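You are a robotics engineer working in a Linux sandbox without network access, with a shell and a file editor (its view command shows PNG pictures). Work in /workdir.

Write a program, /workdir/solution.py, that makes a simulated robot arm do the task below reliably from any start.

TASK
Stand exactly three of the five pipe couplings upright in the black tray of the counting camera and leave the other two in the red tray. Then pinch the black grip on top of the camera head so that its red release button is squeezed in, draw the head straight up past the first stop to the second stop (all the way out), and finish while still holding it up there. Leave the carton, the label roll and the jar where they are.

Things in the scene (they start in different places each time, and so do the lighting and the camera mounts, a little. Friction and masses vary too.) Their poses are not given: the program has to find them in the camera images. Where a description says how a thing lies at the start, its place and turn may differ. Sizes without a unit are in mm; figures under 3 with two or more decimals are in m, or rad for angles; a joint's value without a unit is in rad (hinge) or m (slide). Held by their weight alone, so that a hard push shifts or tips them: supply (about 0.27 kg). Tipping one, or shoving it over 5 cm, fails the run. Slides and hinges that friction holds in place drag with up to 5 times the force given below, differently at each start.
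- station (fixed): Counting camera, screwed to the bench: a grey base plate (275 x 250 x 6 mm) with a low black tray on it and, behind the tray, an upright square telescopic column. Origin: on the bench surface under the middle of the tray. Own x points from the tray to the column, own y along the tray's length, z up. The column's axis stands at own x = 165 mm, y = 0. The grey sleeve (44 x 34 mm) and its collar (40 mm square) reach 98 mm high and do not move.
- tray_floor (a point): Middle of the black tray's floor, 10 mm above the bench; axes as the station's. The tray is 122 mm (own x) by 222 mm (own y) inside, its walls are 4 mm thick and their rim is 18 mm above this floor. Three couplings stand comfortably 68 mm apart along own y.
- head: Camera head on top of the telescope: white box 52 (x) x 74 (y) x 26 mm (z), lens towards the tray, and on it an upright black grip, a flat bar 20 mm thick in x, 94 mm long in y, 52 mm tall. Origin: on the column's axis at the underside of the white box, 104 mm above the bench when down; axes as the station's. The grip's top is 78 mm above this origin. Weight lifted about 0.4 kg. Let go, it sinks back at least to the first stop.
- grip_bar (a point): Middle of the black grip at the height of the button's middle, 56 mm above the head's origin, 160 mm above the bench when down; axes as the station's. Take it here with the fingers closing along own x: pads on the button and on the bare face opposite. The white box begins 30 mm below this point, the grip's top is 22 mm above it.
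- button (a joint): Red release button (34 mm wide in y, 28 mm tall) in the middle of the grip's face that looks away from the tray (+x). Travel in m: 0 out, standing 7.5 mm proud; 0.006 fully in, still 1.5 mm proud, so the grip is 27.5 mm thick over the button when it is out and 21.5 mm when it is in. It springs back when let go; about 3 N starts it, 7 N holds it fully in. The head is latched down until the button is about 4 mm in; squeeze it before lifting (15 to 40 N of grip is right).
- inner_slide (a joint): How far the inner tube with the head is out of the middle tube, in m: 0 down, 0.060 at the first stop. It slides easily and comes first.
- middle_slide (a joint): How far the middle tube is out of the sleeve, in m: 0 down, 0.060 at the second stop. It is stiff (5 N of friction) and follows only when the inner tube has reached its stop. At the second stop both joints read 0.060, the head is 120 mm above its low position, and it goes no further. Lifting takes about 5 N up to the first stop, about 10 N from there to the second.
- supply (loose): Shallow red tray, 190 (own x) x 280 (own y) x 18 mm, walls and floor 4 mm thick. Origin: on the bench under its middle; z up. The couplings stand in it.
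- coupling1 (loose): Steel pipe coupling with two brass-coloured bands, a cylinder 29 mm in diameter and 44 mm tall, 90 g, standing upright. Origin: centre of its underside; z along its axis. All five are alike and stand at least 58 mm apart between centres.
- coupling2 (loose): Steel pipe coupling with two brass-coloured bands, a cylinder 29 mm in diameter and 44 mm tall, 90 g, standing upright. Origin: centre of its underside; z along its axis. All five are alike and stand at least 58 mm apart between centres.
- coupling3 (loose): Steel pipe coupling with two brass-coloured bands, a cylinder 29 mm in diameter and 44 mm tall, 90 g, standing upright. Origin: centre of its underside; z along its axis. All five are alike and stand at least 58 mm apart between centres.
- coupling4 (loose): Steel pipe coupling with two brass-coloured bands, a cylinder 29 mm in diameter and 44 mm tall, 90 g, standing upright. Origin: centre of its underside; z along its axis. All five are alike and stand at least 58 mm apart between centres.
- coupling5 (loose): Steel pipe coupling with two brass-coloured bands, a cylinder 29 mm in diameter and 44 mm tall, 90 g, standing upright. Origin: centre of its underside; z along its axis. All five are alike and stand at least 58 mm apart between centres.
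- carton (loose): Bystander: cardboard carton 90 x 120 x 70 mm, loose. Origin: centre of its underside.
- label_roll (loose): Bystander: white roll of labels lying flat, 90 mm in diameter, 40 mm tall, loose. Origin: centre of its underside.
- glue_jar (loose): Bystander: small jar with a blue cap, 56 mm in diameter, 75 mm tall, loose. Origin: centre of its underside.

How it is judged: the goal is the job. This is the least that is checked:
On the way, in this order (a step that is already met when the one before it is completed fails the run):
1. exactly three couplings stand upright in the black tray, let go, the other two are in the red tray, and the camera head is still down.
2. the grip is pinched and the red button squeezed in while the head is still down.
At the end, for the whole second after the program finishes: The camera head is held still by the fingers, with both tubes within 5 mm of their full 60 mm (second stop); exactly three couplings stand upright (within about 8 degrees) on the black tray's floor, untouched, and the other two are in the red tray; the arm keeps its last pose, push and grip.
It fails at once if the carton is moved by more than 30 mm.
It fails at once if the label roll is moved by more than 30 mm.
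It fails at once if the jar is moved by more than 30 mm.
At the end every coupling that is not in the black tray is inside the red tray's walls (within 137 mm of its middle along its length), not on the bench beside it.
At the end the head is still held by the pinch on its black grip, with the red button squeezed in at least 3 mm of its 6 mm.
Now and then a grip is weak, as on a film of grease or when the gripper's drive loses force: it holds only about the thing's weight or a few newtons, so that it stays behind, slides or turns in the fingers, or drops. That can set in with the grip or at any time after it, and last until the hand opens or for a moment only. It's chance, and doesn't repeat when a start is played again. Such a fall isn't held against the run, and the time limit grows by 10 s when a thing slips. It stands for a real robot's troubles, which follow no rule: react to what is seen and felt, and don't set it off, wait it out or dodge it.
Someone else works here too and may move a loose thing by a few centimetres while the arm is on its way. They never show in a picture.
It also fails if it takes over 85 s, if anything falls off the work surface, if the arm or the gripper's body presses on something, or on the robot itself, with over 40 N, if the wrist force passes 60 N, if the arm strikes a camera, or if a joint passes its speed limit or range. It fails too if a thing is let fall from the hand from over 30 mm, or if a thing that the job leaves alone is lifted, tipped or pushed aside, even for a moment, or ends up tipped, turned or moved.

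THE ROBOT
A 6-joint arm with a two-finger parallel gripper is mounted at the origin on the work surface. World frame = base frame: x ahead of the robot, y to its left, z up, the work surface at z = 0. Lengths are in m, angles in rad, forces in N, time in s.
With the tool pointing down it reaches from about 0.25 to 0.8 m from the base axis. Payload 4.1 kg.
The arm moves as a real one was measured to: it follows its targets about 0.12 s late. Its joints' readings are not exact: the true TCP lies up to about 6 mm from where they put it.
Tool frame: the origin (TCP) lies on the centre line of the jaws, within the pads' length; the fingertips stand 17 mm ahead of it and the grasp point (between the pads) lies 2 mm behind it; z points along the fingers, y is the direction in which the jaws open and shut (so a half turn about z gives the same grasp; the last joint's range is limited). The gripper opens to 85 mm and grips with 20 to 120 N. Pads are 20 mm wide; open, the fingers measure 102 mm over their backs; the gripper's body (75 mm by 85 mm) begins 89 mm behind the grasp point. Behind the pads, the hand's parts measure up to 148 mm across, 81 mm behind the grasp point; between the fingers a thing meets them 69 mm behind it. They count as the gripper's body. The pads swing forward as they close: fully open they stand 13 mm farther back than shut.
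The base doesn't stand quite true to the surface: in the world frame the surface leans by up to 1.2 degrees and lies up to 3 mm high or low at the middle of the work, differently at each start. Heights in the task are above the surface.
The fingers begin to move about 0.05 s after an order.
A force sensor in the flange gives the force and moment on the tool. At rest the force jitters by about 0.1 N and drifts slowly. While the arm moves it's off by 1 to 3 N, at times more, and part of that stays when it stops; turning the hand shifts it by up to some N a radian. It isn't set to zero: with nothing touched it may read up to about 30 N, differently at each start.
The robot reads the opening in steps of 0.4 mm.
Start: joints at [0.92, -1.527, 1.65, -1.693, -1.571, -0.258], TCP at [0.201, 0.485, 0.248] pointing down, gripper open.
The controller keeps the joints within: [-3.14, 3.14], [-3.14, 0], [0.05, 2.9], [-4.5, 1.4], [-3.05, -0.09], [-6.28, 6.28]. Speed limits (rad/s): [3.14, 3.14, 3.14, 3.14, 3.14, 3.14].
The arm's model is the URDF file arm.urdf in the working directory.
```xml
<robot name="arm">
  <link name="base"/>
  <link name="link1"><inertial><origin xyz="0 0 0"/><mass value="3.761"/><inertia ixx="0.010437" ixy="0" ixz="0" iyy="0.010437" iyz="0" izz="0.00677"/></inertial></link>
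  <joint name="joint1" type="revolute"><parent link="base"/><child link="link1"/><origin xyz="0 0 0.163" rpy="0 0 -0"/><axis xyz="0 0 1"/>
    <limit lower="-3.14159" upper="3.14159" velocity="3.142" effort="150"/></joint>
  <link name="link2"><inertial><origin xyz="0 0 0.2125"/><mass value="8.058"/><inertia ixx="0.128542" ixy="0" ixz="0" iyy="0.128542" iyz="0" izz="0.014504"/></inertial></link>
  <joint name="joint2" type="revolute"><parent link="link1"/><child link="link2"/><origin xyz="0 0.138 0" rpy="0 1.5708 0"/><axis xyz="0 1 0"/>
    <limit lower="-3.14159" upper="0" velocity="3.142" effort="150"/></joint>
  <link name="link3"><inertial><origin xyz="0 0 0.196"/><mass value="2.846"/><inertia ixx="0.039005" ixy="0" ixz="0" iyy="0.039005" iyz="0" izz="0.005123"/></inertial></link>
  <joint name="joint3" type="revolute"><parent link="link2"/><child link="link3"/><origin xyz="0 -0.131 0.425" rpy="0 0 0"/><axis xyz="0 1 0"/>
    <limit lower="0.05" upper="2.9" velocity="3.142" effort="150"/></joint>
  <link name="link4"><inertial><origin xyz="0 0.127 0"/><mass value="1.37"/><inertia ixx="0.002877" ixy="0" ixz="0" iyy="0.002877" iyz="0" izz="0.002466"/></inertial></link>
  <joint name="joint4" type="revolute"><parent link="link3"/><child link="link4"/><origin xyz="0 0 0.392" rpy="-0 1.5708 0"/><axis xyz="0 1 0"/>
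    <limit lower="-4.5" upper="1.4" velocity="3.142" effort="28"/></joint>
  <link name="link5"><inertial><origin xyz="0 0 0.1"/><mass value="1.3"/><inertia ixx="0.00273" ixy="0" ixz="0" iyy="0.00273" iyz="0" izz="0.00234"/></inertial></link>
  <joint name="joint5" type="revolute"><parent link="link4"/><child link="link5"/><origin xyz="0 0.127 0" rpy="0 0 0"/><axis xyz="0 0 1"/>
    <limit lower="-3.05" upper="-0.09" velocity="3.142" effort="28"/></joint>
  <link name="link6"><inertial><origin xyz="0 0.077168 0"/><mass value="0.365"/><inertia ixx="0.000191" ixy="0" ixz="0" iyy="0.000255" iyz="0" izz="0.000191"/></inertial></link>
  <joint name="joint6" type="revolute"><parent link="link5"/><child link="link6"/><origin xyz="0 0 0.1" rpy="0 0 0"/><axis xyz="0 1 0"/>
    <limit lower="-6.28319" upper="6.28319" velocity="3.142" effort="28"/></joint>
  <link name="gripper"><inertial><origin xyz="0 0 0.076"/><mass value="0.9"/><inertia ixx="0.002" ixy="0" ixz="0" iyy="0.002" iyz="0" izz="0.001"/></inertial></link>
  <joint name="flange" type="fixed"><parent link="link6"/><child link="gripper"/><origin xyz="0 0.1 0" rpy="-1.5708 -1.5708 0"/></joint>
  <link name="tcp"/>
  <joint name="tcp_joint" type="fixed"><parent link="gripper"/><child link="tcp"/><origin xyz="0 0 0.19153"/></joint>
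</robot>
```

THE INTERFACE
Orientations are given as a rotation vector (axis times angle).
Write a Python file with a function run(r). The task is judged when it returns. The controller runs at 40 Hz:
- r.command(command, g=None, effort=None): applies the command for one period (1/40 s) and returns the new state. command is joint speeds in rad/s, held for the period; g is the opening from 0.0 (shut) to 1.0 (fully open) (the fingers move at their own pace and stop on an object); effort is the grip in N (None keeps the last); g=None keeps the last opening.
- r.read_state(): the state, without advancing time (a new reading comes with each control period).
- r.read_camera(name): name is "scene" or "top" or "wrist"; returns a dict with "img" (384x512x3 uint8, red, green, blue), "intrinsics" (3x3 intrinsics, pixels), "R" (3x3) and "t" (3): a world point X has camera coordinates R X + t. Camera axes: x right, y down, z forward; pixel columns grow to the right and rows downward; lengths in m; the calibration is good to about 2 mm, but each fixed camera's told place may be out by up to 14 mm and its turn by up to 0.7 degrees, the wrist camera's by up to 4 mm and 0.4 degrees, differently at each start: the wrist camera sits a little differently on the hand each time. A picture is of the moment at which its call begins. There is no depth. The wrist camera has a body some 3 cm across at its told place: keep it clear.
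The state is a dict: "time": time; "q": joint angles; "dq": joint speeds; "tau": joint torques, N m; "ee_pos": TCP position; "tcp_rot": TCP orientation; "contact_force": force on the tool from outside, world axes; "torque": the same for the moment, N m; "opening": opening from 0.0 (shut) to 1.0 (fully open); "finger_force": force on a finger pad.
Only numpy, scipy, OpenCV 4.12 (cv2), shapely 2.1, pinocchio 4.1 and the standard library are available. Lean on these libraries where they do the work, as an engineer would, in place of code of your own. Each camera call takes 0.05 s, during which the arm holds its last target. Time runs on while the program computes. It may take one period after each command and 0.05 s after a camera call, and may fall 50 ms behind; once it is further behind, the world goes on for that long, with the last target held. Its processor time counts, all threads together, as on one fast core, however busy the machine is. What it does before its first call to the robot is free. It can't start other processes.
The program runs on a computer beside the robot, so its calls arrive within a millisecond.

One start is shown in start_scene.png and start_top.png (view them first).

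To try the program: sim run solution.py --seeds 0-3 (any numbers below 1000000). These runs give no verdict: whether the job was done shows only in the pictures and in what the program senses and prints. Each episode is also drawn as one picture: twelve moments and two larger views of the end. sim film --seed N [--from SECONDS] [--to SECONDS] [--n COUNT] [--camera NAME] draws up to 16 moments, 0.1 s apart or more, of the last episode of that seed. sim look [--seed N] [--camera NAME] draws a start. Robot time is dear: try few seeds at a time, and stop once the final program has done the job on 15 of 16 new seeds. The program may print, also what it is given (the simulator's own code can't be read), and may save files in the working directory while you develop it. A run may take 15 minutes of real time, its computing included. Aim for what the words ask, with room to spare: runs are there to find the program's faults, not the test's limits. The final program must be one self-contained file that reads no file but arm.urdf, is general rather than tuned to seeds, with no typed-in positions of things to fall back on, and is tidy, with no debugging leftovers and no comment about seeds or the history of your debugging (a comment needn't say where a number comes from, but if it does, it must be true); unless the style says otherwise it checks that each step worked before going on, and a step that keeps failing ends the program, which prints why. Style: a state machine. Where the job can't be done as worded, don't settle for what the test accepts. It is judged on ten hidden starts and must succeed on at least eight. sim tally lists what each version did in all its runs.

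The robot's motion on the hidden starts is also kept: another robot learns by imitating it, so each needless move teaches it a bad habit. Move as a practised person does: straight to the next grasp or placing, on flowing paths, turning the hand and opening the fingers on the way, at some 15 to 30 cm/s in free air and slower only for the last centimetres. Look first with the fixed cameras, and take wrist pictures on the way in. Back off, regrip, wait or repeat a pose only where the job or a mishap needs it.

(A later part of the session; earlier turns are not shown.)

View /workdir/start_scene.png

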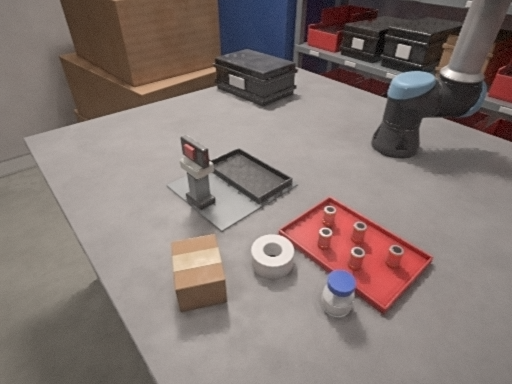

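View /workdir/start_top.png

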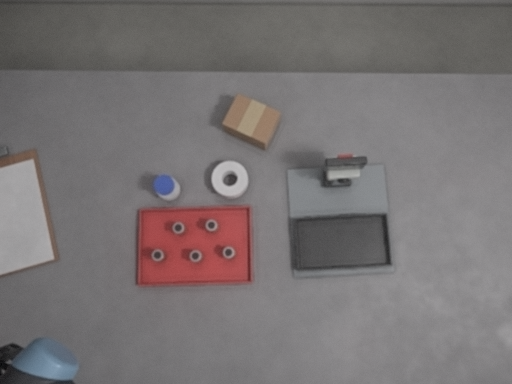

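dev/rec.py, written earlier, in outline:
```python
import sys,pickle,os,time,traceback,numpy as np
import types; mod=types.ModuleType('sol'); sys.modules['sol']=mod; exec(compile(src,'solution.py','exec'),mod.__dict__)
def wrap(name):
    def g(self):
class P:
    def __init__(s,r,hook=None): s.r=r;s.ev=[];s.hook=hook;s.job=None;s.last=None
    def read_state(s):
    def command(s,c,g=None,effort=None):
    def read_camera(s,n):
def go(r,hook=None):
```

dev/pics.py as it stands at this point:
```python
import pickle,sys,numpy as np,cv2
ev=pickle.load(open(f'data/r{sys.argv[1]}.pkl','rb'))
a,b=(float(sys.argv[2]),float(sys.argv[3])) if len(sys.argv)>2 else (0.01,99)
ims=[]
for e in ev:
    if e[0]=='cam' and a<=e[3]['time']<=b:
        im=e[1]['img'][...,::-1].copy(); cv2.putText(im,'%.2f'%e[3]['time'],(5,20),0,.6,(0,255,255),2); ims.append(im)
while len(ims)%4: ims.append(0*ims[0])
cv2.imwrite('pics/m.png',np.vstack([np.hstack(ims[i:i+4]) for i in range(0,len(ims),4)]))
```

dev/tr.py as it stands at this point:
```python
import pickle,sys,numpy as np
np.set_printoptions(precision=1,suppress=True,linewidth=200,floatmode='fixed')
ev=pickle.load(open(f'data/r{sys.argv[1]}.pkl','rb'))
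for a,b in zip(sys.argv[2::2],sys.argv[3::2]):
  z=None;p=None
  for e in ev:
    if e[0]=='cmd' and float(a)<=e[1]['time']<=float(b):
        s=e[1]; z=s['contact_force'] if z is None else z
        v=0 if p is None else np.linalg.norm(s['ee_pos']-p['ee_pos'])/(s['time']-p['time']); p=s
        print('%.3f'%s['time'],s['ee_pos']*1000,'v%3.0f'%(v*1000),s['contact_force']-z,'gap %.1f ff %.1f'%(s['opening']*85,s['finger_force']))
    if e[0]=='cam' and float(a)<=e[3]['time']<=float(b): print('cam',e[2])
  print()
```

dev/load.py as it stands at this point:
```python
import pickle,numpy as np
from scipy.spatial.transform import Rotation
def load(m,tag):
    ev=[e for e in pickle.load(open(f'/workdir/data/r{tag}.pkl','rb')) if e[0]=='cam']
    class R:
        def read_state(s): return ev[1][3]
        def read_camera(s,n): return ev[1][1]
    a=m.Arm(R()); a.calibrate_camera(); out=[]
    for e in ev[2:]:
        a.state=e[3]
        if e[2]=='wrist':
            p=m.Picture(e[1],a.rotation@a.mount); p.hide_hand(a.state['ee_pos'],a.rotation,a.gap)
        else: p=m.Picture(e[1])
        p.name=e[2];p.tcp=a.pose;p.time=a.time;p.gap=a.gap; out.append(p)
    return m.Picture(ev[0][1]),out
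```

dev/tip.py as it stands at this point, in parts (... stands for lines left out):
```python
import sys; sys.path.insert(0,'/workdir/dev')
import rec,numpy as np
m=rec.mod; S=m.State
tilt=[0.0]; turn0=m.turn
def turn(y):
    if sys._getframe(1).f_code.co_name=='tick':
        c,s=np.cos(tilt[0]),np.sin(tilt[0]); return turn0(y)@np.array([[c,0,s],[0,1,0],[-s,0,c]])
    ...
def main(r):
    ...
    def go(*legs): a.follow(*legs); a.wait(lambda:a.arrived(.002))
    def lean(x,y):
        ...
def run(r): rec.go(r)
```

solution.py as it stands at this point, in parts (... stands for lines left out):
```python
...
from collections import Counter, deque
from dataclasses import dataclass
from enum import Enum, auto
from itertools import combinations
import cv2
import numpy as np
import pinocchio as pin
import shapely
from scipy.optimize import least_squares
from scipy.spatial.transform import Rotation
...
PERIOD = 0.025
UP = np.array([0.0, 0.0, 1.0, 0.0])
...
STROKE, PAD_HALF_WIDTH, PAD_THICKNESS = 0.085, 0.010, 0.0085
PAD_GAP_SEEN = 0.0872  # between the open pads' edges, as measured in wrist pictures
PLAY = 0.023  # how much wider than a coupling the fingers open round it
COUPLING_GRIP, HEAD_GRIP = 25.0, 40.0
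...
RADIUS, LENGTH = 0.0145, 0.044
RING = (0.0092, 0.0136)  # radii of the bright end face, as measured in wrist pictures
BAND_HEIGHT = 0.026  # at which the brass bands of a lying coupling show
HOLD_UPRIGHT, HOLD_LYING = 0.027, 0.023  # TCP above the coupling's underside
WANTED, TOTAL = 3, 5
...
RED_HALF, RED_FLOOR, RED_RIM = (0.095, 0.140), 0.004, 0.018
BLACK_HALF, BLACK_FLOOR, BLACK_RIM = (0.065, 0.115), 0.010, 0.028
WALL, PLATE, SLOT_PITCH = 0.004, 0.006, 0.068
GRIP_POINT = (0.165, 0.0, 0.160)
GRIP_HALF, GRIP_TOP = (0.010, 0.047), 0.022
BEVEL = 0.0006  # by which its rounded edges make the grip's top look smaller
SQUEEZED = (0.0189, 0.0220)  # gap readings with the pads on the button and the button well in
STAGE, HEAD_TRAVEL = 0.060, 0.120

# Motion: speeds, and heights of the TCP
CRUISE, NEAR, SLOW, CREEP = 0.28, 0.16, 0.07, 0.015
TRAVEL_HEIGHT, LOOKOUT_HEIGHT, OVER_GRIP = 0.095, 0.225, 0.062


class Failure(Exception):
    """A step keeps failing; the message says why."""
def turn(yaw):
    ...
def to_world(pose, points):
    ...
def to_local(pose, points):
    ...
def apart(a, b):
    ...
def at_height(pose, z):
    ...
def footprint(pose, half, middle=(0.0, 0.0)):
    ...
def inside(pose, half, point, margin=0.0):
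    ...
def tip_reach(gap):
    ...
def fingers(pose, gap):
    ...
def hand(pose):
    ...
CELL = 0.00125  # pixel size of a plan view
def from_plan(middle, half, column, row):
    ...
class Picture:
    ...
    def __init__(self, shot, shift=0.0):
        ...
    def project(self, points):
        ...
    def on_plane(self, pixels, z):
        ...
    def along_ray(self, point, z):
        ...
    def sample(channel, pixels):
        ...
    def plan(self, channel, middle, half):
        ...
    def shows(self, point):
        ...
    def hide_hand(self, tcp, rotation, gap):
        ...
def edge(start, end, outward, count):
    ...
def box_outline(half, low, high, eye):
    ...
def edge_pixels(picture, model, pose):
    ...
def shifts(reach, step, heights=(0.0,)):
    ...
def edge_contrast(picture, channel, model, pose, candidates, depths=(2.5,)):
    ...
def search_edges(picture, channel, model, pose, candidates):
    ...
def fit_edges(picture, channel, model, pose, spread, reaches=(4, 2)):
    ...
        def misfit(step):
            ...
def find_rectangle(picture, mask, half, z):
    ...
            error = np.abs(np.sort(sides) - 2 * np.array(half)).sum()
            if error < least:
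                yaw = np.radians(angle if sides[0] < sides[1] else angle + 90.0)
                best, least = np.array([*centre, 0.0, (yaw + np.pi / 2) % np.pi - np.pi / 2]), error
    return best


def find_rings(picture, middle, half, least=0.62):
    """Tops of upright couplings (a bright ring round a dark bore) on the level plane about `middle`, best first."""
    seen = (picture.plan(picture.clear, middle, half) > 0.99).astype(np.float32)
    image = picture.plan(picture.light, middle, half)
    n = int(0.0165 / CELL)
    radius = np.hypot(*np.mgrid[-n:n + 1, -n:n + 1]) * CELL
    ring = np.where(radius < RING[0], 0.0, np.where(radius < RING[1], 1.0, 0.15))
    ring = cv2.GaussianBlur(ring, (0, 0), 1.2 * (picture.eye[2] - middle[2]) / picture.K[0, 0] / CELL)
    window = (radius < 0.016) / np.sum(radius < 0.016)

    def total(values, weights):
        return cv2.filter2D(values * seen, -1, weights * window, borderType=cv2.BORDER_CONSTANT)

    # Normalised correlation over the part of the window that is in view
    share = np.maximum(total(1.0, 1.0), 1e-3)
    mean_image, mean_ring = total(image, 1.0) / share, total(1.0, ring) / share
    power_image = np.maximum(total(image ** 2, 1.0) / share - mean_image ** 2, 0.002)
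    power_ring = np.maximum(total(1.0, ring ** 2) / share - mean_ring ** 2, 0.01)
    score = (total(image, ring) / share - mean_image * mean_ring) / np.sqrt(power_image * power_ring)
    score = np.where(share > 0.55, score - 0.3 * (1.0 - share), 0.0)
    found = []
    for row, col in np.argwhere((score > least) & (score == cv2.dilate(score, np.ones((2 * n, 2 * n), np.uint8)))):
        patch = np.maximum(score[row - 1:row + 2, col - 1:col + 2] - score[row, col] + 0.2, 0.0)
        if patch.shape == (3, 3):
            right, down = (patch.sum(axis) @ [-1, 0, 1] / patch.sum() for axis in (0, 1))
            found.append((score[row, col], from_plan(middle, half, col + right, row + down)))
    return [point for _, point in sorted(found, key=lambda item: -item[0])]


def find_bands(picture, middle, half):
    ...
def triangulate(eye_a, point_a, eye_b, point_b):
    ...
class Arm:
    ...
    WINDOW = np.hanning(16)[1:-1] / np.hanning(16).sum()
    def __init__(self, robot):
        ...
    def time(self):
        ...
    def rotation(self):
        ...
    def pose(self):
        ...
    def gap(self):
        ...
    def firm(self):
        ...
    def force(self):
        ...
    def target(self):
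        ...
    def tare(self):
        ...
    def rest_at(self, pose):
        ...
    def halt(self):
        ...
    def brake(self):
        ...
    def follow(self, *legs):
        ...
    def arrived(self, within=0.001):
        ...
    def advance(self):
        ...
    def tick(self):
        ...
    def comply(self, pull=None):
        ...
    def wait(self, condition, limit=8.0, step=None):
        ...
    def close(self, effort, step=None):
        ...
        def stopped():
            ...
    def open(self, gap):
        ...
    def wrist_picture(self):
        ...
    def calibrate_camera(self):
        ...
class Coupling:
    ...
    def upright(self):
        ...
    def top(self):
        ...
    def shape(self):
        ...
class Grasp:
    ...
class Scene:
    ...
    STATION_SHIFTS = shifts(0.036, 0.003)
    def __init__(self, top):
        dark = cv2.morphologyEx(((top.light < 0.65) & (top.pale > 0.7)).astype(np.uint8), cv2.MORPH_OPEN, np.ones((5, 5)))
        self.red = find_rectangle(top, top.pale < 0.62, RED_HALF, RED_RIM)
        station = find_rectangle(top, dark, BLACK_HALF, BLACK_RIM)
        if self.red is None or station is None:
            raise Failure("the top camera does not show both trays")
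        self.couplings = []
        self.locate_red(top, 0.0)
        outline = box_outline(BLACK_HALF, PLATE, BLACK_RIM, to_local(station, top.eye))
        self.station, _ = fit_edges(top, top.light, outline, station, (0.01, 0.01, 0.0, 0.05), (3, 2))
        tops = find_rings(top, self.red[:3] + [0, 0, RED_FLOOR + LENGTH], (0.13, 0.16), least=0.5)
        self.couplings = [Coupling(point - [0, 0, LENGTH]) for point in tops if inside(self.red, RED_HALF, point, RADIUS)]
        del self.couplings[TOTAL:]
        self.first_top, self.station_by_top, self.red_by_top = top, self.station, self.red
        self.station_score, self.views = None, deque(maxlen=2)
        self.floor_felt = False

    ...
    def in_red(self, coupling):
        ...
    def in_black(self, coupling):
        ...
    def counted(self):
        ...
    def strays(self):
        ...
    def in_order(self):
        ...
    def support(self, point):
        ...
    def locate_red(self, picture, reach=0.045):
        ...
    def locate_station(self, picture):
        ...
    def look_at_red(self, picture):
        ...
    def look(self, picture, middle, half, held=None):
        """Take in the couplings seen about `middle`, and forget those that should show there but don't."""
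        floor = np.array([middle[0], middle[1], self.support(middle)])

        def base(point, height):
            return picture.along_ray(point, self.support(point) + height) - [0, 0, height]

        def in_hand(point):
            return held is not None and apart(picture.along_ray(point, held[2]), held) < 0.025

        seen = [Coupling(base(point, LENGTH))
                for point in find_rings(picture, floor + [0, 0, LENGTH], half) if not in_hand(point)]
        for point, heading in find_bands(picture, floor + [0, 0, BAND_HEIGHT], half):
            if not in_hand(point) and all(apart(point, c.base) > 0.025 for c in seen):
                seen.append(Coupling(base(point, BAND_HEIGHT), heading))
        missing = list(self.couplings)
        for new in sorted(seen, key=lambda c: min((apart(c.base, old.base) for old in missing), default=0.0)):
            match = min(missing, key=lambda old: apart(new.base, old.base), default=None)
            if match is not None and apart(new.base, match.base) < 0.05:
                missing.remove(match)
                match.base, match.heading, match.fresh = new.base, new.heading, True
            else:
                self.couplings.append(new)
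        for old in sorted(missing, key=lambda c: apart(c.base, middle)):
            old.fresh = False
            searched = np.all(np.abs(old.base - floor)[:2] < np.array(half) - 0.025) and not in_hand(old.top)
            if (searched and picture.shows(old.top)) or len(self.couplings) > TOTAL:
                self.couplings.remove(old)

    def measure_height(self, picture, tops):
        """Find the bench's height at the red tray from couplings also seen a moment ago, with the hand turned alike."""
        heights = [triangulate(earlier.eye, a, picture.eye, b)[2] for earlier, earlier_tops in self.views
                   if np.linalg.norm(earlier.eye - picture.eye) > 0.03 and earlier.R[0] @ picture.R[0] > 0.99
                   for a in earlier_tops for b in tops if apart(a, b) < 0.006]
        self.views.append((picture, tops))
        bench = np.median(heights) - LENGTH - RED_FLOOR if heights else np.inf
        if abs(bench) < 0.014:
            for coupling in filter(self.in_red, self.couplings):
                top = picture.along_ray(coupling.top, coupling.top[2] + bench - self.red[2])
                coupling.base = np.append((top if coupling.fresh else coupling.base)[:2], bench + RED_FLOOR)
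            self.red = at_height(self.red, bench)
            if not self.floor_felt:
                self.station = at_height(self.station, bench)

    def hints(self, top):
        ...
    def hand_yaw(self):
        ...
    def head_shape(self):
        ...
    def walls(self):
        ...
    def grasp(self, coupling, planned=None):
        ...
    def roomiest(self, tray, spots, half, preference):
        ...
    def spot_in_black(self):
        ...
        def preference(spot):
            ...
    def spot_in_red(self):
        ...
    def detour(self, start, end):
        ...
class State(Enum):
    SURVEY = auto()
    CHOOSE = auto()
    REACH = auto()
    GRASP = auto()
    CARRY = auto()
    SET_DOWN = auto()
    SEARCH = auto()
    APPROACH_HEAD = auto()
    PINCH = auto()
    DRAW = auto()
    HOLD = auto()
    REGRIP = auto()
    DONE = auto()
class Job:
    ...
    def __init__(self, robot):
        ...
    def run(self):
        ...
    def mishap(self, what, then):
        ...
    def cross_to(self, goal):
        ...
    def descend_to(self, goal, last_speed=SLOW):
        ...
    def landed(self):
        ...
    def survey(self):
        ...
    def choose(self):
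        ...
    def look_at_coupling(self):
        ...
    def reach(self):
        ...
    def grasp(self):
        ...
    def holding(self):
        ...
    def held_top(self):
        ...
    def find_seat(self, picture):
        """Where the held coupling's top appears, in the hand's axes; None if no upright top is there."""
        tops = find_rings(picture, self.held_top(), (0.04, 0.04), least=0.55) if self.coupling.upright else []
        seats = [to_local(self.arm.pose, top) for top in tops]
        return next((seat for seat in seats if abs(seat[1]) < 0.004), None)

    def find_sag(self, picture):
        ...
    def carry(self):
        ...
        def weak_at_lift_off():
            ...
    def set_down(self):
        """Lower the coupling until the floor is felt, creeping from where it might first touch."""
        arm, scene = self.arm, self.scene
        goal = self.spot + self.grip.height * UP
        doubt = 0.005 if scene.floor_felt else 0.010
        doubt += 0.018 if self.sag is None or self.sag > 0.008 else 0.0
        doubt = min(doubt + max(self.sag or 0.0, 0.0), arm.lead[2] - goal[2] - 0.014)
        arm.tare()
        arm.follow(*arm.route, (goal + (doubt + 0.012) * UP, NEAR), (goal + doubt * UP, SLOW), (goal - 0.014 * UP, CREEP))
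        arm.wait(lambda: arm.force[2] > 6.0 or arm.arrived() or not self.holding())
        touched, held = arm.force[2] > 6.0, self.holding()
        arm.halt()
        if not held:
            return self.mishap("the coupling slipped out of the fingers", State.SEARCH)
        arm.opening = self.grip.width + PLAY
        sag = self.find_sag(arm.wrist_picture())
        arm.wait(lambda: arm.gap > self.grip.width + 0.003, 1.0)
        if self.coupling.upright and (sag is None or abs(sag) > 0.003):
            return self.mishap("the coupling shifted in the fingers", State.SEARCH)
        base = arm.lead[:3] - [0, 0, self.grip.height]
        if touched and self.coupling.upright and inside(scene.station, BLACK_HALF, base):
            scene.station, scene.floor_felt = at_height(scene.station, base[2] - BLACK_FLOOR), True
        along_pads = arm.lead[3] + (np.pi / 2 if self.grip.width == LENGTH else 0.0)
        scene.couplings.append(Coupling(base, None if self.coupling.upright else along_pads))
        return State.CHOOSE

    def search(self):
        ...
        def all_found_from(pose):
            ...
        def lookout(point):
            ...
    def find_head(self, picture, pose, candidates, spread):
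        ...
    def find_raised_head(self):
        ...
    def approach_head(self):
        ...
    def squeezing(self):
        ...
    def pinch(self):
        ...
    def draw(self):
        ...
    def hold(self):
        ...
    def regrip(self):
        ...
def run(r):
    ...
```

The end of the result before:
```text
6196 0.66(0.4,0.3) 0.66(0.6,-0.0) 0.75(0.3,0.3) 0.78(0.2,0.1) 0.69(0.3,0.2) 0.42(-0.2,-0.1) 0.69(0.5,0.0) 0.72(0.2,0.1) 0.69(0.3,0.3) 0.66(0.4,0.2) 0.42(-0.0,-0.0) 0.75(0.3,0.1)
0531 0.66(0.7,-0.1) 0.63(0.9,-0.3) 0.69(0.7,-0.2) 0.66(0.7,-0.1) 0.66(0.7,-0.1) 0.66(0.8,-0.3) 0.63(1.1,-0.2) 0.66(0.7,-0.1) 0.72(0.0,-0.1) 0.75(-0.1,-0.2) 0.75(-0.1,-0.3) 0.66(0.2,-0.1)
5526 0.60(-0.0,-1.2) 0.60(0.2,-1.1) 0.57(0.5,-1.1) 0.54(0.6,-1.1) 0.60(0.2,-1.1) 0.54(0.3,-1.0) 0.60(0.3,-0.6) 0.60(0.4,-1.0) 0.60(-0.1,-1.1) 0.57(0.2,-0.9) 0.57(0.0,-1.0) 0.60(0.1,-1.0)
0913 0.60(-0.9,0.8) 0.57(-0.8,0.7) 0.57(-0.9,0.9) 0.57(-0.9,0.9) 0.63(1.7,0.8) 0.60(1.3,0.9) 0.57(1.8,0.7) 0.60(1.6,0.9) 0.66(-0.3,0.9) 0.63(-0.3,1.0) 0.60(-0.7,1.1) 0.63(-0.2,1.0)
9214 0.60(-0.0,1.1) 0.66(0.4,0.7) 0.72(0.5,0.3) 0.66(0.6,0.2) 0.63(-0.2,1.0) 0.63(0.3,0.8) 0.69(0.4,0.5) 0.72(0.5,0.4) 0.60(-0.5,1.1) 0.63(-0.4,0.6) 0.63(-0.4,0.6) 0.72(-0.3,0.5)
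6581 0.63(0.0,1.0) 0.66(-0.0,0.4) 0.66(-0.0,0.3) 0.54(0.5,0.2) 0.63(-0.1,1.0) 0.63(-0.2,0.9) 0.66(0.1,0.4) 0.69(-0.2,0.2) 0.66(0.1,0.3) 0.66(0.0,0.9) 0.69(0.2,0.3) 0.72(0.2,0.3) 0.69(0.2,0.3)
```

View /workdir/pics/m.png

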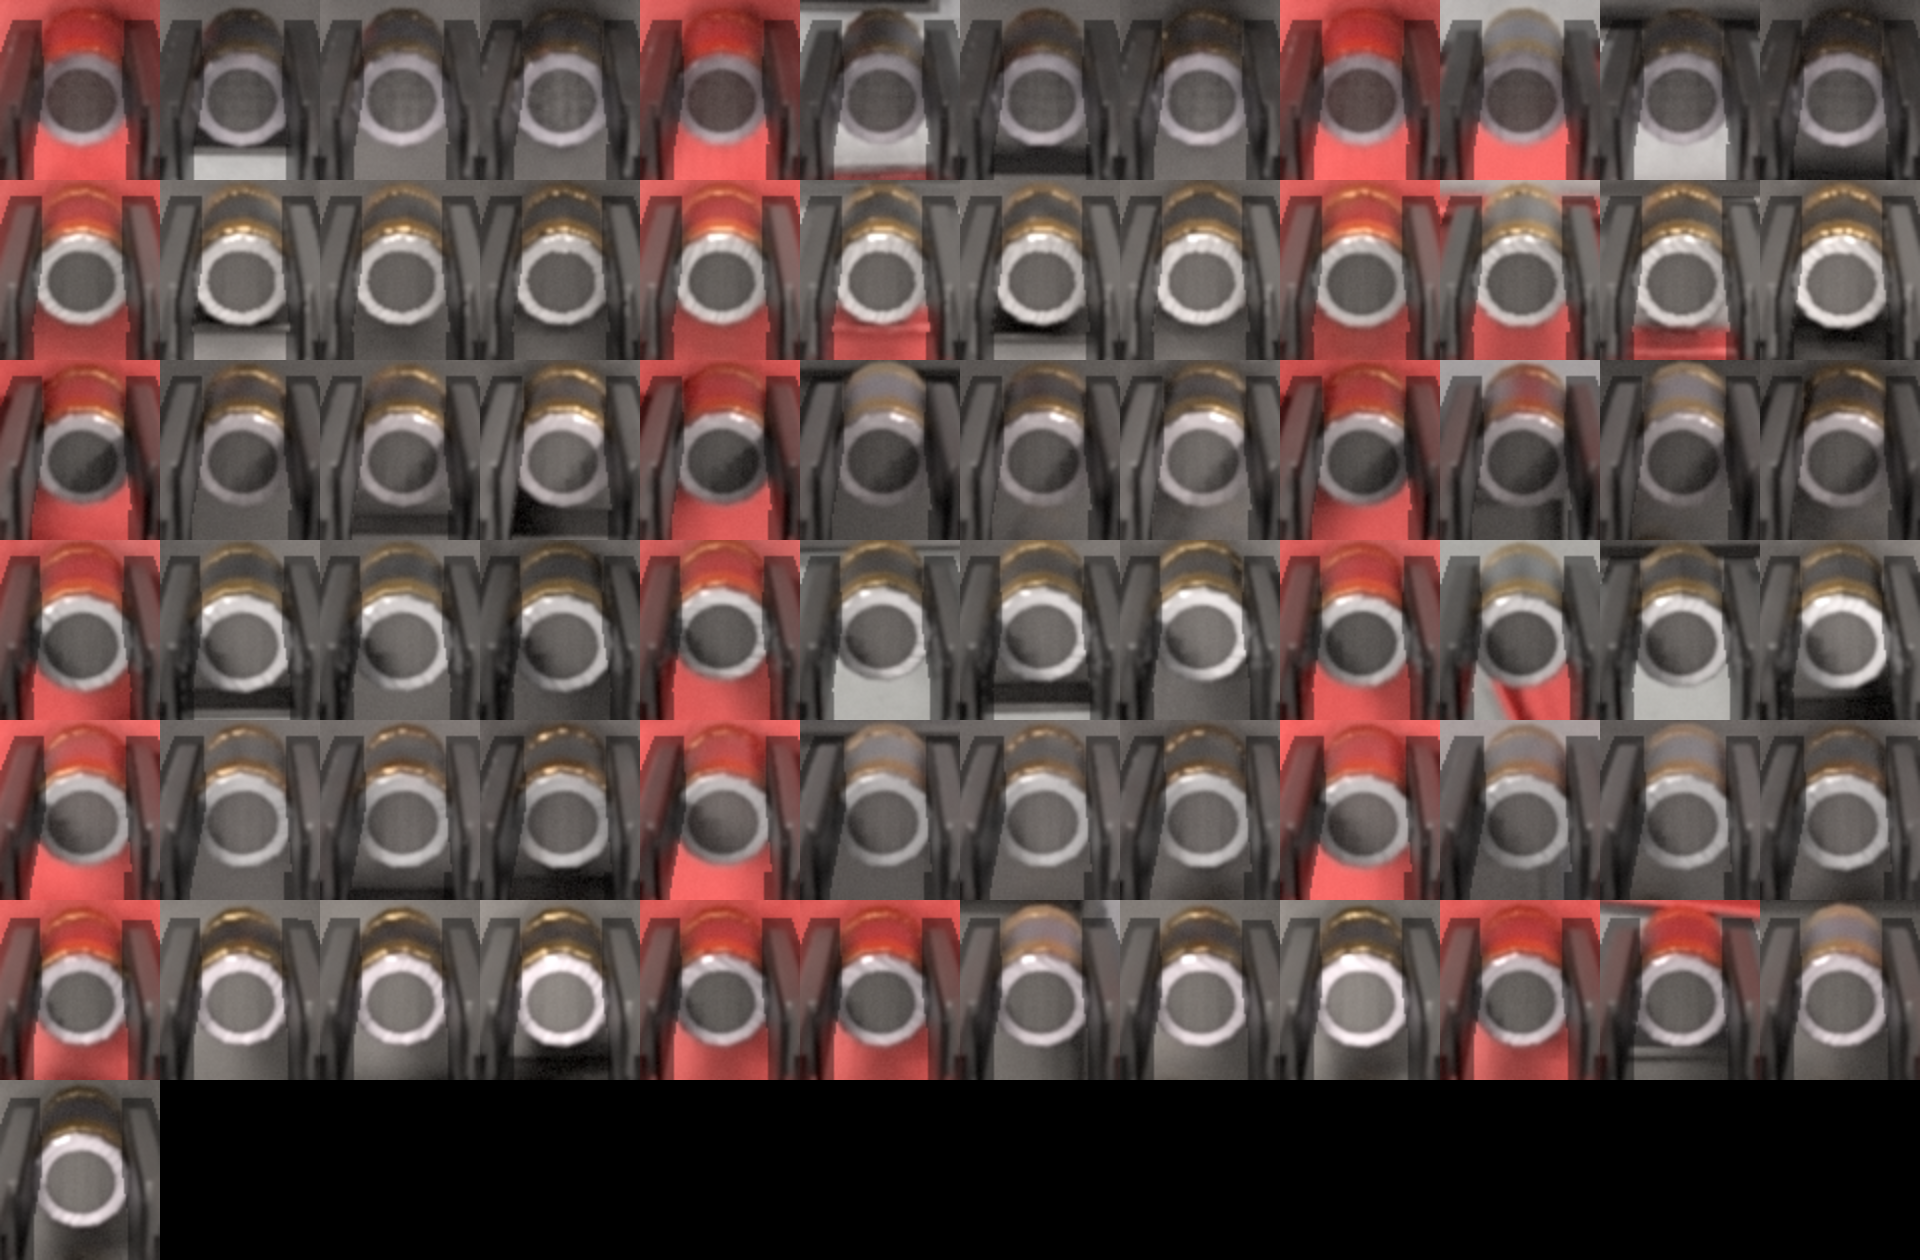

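```bash
cd /workdir; python3 - <<'E'
s=open('solution.py').read()
def rep(a,b):
    global s
    assert s.count(a)==1,a
    s=s.replace(a,b)
def between(a,b,new):
    global s
    i=s.index(a); j=s.index(b,i); s=s[:i]+new+s[j:]
rep('''def find_rings(picture, middle, half, least=0.62):
    """Tops of upright couplings (a bright ring round a dark bore) on the level plane about `middle`, best first."""
''','''def find_rings(picture, middle, half, least=0.62, expected=()):
    """Tops of upright couplings (a bright ring round a dark bore) on the level plane about `middle`, best first.

    A fainter ring than `least` will do at one of the `expected` places.
    """
''')
rep('''    for row, col in np.argwhere((score > least) & (score == cv2.dilate(score, np.ones((2 * n, 2 * n), np.uint8)))):
''','''    peaks = (score > 0.8 * least) & (score == cv2.dilate(score, np.ones((2 * n, 2 * n), np.uint8)))
    for row, col in np.argwhere(peaks):
''')
rep('''    return [point for _, point in sorted(found, key=lambda item: -item[0])]
''','''    return [point for match, point in sorted(found, key=lambda item: -item[0])
            if match > least or any(apart(point, place) < 0.005 for place in expected)]
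''')
rep('''        seen = [Coupling(base(point, LENGTH))
                for point in find_rings(picture, floor + [0, 0, LENGTH], half) if not in_hand(point)]
''','''        tops = find_rings(picture, floor + [0, 0, LENGTH], half, expected=[c.top for c in self.couplings if c.upright])
        seen = [Coupling(base(point, LENGTH)) for point in tops if not in_hand(point)]
''')
rep("(0.04, 0.04), least=0.55)","(0.04, 0.04), least=0.33)")
rep("if abs(seat[1]) < 0.004), None)","if abs(seat[1]) < 0.0025 and -0.012 < seat[0] < 0.02), None)")
rep("self.station_score, self.views = None, deque(maxlen=2)","self.station_score, self.views, self.heights = None, deque(maxlen=2), []")
between("        heights = [triangulate(","    def hints",'''        heights = [triangulate(earlier.eye, a, picture.eye, b)[2] - LENGTH - RED_FLOOR
                   for earlier, earlier_tops in self.views
                   if np.linalg.norm(earlier.eye - picture.eye) > 0.03 and earlier.R[0] @ picture.R[0] > 0.99
                   for a in earlier_tops for b in tops if apart(a, b) < 0.006]
        self.views.append((picture, tops))
        self.heights += [height for height in heights if abs(height) < 0.018]
        if self.heights:
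            # The station's height is reckoned, or has been felt, relative to the red tray's
            rise = np.median(self.heights) - self.red[2]
            self.red, self.station = self.red + rise * UP, self.station + rise * UP
            for coupling in self.couplings:
                moved = picture.along_ray(coupling.top, coupling.top[2] + rise) - coupling.top
                coupling.base = coupling.base + (moved if coupling.fresh else [0.0, 0.0, rise])

''')
rep("doubt = 0.005 if scene.floor_felt else 0.010","doubt = 0.005 if scene.floor_felt else 0.003 + LEAN * apart(goal, self.grip.pose)")
rep("(goal + doubt * UP, SLOW), (goal - 0.014 * UP, CREEP))","(goal + doubt * UP, SLOW), (goal - 0.016 * UP, CREEP))")
rep("STAGE, HEAD_TRAVEL = 0.060, 0.120\n","STAGE, HEAD_TRAVEL = 0.060, 0.120\nLEAN = np.radians(1.2)  # of the bench, at most\n")
open('solution.py','w').write(s)
r=open('dev/rec.py').read()
r=r.replace("class P:","""_lk=mod.Scene.look
def lk(self,*a,**k):
    b={c:c.base.copy() for c in self.couplings}; _lk(self,*a,**k)
    for c in self.couplings:
        if c not in b: LOG.append('[new%s]'%('' if c.upright else ' lying'))
        elif mod.apart(b[c],c.base)>.009: LOG.append('[jump %.0f @%.1f]'%(mod.apart(b[c],c.base)*1e3,J[0].arm.time))
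    LOG.extend('[gone]' for c in b if c not in self.couplings)
mod.Scene.look=lk
class P:""")
open('dev/rec.py','w').write(r)
E
cat > dev/fault.py <<'E'
import sys; sys.path.insert(0,'/workdir/dev')
import rec,numpy as np
def run(r):
    rng=np.random.default_rng()
    st=dict(n=0,prev='',t0=0,drop=rng.integers(1,4),dt=rng.uniform(.7,1.9),on=None,done=False,hn=0,ht=rng.uniform(.2,1.7),hl=rng.choice([.1,.15,.3,9]),hon=None)
    print('plan',{k:st[k] for k in('drop','dt','ht','hl')})
    def hook(p,c,g,e):
        cur=rec.CUR[0]; t=p.last['time']
        if cur!=st['prev']:
            if cur=='carry': st['n']+=1
            if cur=='draw': st['hn']+=1
            if cur!='set_down': st['t0']=t
            st['prev']=cur
        if cur in('carry','set_down') and st['n']==st['drop'] and st['dt']<t-st['t0']<st['dt']+.12: g=.42
        if cur in('draw','hold') and st['hn']==1 and st['ht']<t-st['t0']<st['ht']+st['hl']: g=.30
        return c,g,e
    rec.go(r,hook)
E
sim run dev/fault.py --seeds 8-11
```

```text
seed 8: ran (40.0 s)
  peaks (forces smoothed over 0.04 s; joint_speed as a share of its limit): {'wrist_N': 26.46, 'joint_speed': 0.39}
  printed:
    plan {'drop': np.int64(1), 'dt': 1.138603722373444, 'ht': 0.900958410742599, 'hl': np.float64(0.15)}
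    5.1 s: the coupling slipped out of the fingers
    32.6 s: the head slipped in the fingers
    Done: three couplings stand in the black tray and the head is held at the second stop.
    surve@0.0 choos@0.0 reach@0.0 grasp@2.8 carry@3.9 (sag 0.0) searc@5.1 [new lying] choos@5.5 reach@5.5 grasp@5.6 carry@6.8 (sag None) set_d@8.1 (z 9.0/9.0) choos@10.7 reach@10.7 grasp@11.4 carry@12.6 (sag -0.2) set_d@14.6 (z 8.8/8.5) choos@16.3 reach@16.3 grasp@18.4 carry@19.6 (sag -0.2) set_d@21.4 (z 7.8/7.3) choos@22.8 reach@22.8 grasp@24.8 carry@25.9 (sag -0.5) set_d@27.6 (z 7.8/7.0) choos@28.8 appro@28.8 (head [-6.2  0.6 -5.7]) pinch@30.3 draw@31.6 regri@32.6 (head [-6.7  0.2 22.7]) pinch@35.1 draw@36.3 hold@38.1 (drag 18.3 lift 121.6 pull 14.4 gap 19.6)
    saved 8047
    stalls []
seed 9: ran (27.9 s)
  peaks (forces smoothed over 0.04 s; joint_speed as a share of its limit): {'wrist_N': 20.26, 'joint_speed': 0.3}
  printed:
    plan {'drop': np.int64(1), 'dt': 1.4420069843284045, 'ht': 1.2440987729117199, 'hl': np.float64(0.3)}
    4.9 s: the coupling slipped out of the fingers
    11.1 s: the coupling shifted in the fingers
    20.9 s: the head slipped in the fingers
    Done: three couplings stand in the black tray and the head is held at the second stop.
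    surve@0.0 choos@0.0 reach@0.0 [jump 10 @1.9] grasp@2.3 carry@3.4 (sag 6.0) set_d@4.9 (z 6.4/6.4) searc@4.9 [new] choos@5.3 reach@5.3 grasp@6.7 carry@7.8 (sag 0.2) set_d@9.4 (z 7.1/7.1) searc@11.1 [new] choos@11.8 reach@11.8 grasp@13.1 carry@14.2 (sag 0.0) set_d@15.6 (z 6.6/8.2) choos@16.9 appro@16.9 (head [ 0.9  3.7 -4.6]) pinch@18.4 draw@19.6 regri@20.9 (head [ 0.7  4.1 46. ]) pinch@23.3 draw@24.5 hold@26.0 (drag 11.0 lift 121.4 pull 14.5 gap 19.3)
    saved 8762
    stalls []
seed 10: stopped at 8.23 s: the arm or the gripper's body pressed on something with over 40 N (gripper body on head_c1) (8.23 s)
  peaks (forces smoothed over 0.04 s; joint_speed as a share of its limit): {'wrist_N': 45.03, 'joint_speed': 0.3}
  printed:
    plan {'drop': np.int64(1), 'dt': 1.2759800413144742, 'ht': 1.3048871683751486, 'hl': np.float64(0.3)}
    5.6 s: the coupling slipped out of the fingers
    surve@0.0 choos@0.0 reach@0.0 grasp@3.1 carry@4.2 (sag 0.0) searc@5.6 [new] choos@5.9 reach@5.9 grasp@6.0 carry@7.1
    saved 7292
    stalls []
seed 11: ran (41.45 s)
  peaks (forces smoothed over 0.04 s; joint_speed as a share of its limit): {'wrist_N': 25.01, 'joint_speed': 0.54}
  printed:
    plan {'drop': np.int64(1), 'dt': 1.626583742669684, 'ht': 1.601924432493492, 'hl': np.float64(0.1)}
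    5.8 s: the coupling slipped out of the fingers
    34.0 s: the head slipped in the fingers
    Done: three couplings stand in the black tray and the head is held at the second stop.
    surve@0.0 choos@0.0 reach@0.0 grasp@2.8 carry@4.0 (sag -0.4) set_d@5.7 (z -0.0/0.0) searc@5.8 [new lying] choos@6.2 reach@6.2 grasp@6.6 carry@7.6 (sag None) set_d@9.2 (z -0.0/0.0) choos@11.6 reach@11.6 grasp@12.4 carry@13.5 (sag 0.2) set_d@15.5 (z 6.1/2.7) choos@17.3 reach@17.3 grasp@19.3 carry@20.4 (sag 0.6) set_d@22.1 (z 6.1/3.8) choos@23.3 reach@23.3 grasp@25.3 carry@26.4 (sag -0.0) set_d@28.1 (z 6.1/2.4) choos@29.4 appro@29.4 (head [-5.6 -4.4 -3.6]) pinch@30.9 draw@32.2 regri@34.0 (head [-7.8 -3.8 64. ]) pinch@36.4 draw@37.5 hold@39.5 (drag 17.7 lift 130.5 pull 15.0 gap 19.3)
    saved 3013
    stalls []
seed 8 drawn, picture: /workdir/pics/film_30_8.png
seed 9 drawn, picture: /workdir/pics/film_30_9.png
seed 10 drawn, picture: /workdir/pics/film_30_10.png
seed 11 drawn, picture: /workdir/pics/film_30_11.png
4 run
```

```bash
cd /workdir; python3 dev/pics.py 7292 2 9; cp pics/m.png pics/m1.png; python3 dev/tr.py 7292 7.0 8.3 | awk 'NR%3==0'; python3 dev/pics.py 3013 33 40
```

View /workdir/pics/film_30_10.png

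View /workdir/pics/m1.png

View /workdir/pics/m.png

```text
7.050 [614.0 -15.2  32.1] v 11 [-0.1  0.3  0.7] gap 26.3 ff 25.3
7.125 [614.0 -15.2  32.1] v  0 [-0.1 -0.1  2.5] gap 26.3 ff 25.6
7.225 [613.9 -15.2  32.1] v  3 [ 0.2 -0.5 -0.5] gap 26.3 ff 25.4
7.300 [613.6 -15.1  33.5] v 32 [-0.5 -0.5 -2.3] gap 26.3 ff 25.3
7.375 [613.5 -15.1  38.9] v 93 [-0.4  0.1 -2.6] gap 26.3 ff 25.3
7.450 [613.5 -15.1  49.0] v154 [-0.3  0.9 -2.6] gap 26.3 ff 25.3
7.525 [613.8 -15.0  62.3] v186 [-0.8 -0.1 -0.6] gap 26.3 ff 25.3
7.600 [614.6 -14.4  76.3] v184 [-0.6 -0.7 -0.2] gap 26.3 ff 25.3
7.675 [617.8 -11.1  88.1] v165 [-0.1 -1.8  0.0] gap 26.3 ff 25.3
7.750 [625.0  -3.1  95.5] v189 [-0.6 -2.4  0.6] gap 26.3 ff 25.3
7.825 [636.0   9.3  98.8] v241 [-0.9 -0.6  0.3] gap 26.3 ff 25.3
7.900 [648.8  24.0  99.7] v268 [-0.7 -0.9 -1.9] gap 26.3 ff 25.3
7.975 [662.3  39.5  99.9] v277 [-0.8 -2.0 -1.2] gap 26.3 ff 25.3
8.050 [676.1  55.2  99.9] v279 [-0.4 -0.9 -1.4] gap 26.3 ff 25.3
8.125 [690.0  71.0  99.9] v280 [-0.3  1.7 -0.1] gap 26.3 ff 25.3
8.200 [703.5  85.2  99.9] v237 [-20.4 -37.9   5.2] gap 26.3 ff 24.8
```

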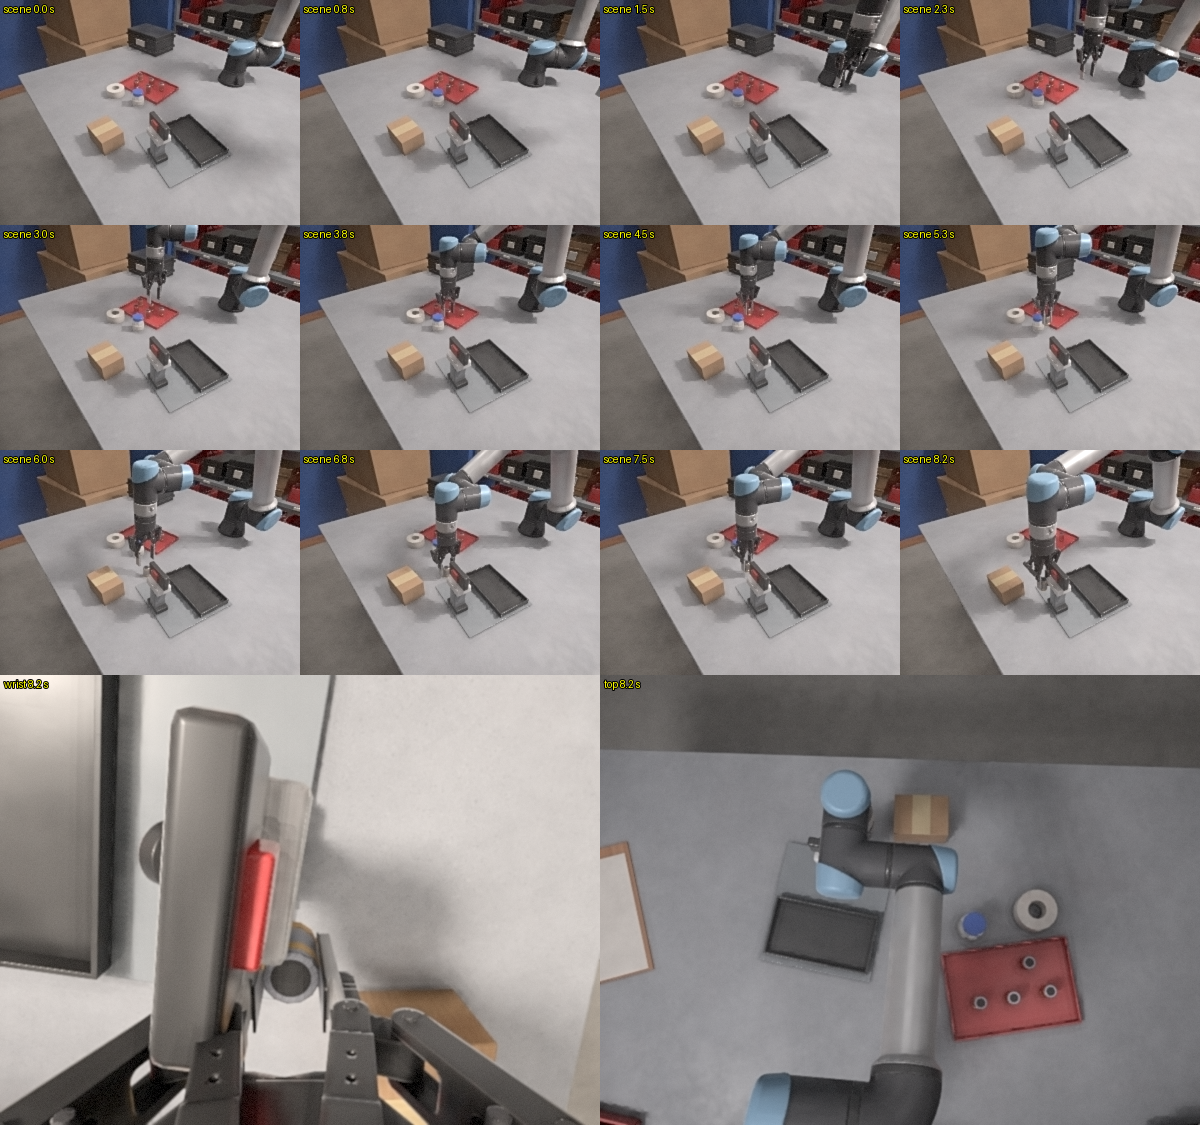

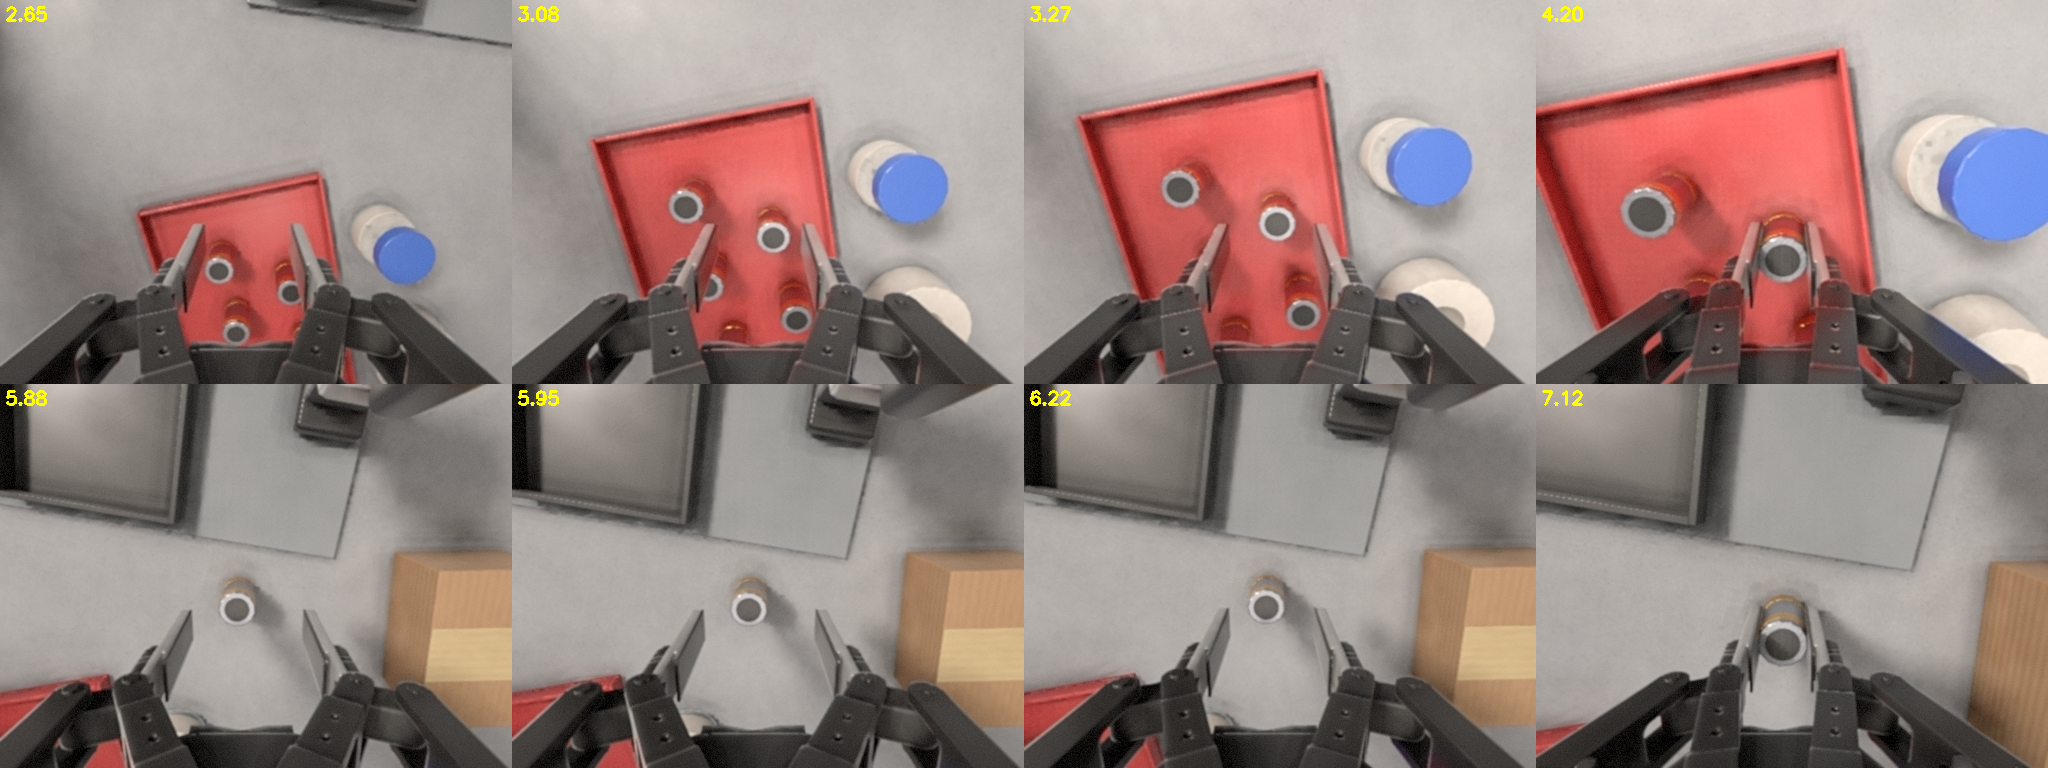

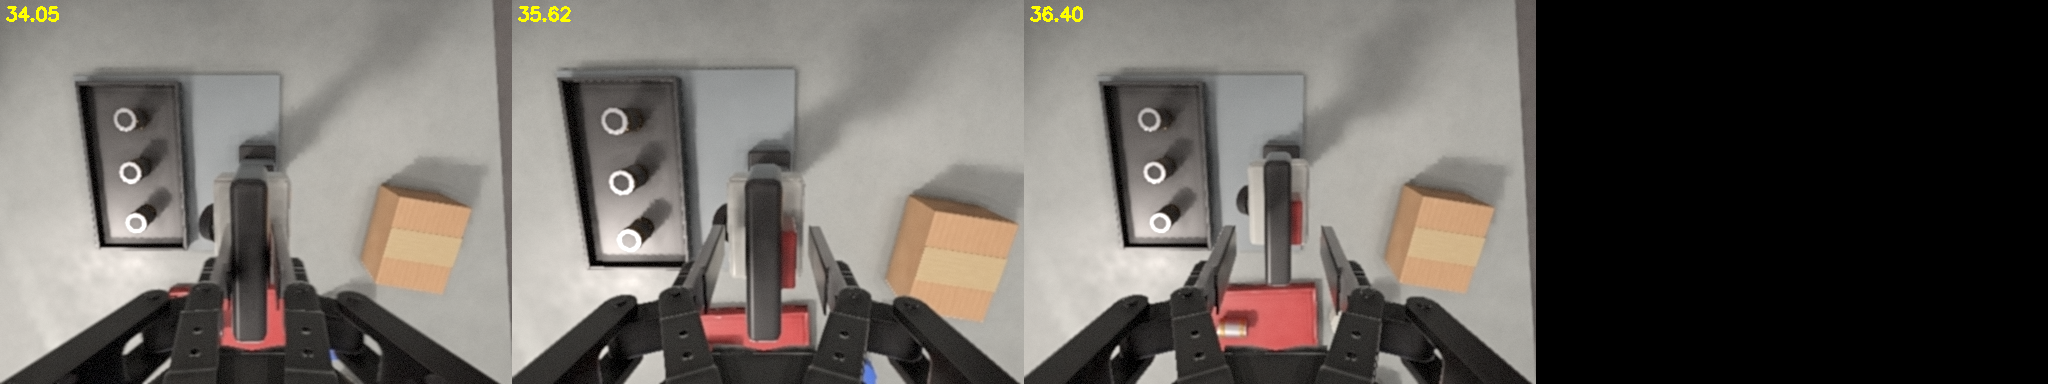

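```bash
cd /workdir; cat > dev/t7.py <<'E'
import sys; sys.path.insert(0,'dev'); sys.path.insert(0,'.')
import solution as m, cv2, numpy as np, pickle
from load import load
top,P=load(m,'7292'); sc=m.Scene(top); print(sc.station,sc.red)
dark = cv2.morphologyEx(((top.light < 0.65) & (top.pale > 0.7)).astype(np.uint8), cv2.MORPH_OPEN, np.ones((5, 5)))
cv2.imwrite('pics/m.png',cv2.resize(np.hstack([top.rgb[...,::-1],np.dstack([dark*255]*3)]),None,fx=1.8,fy=1.8))
E
python3 dev/t7.py
```

View /workdir/pics/m.png

```text
[ 1.01105465e+00  3.74163159e-01 -1.65217147e-11 -1.19054519e-02] [ 4.19244951e-01 -2.43221222e-01  1.23486907e-10  1.68635486e-01]
```

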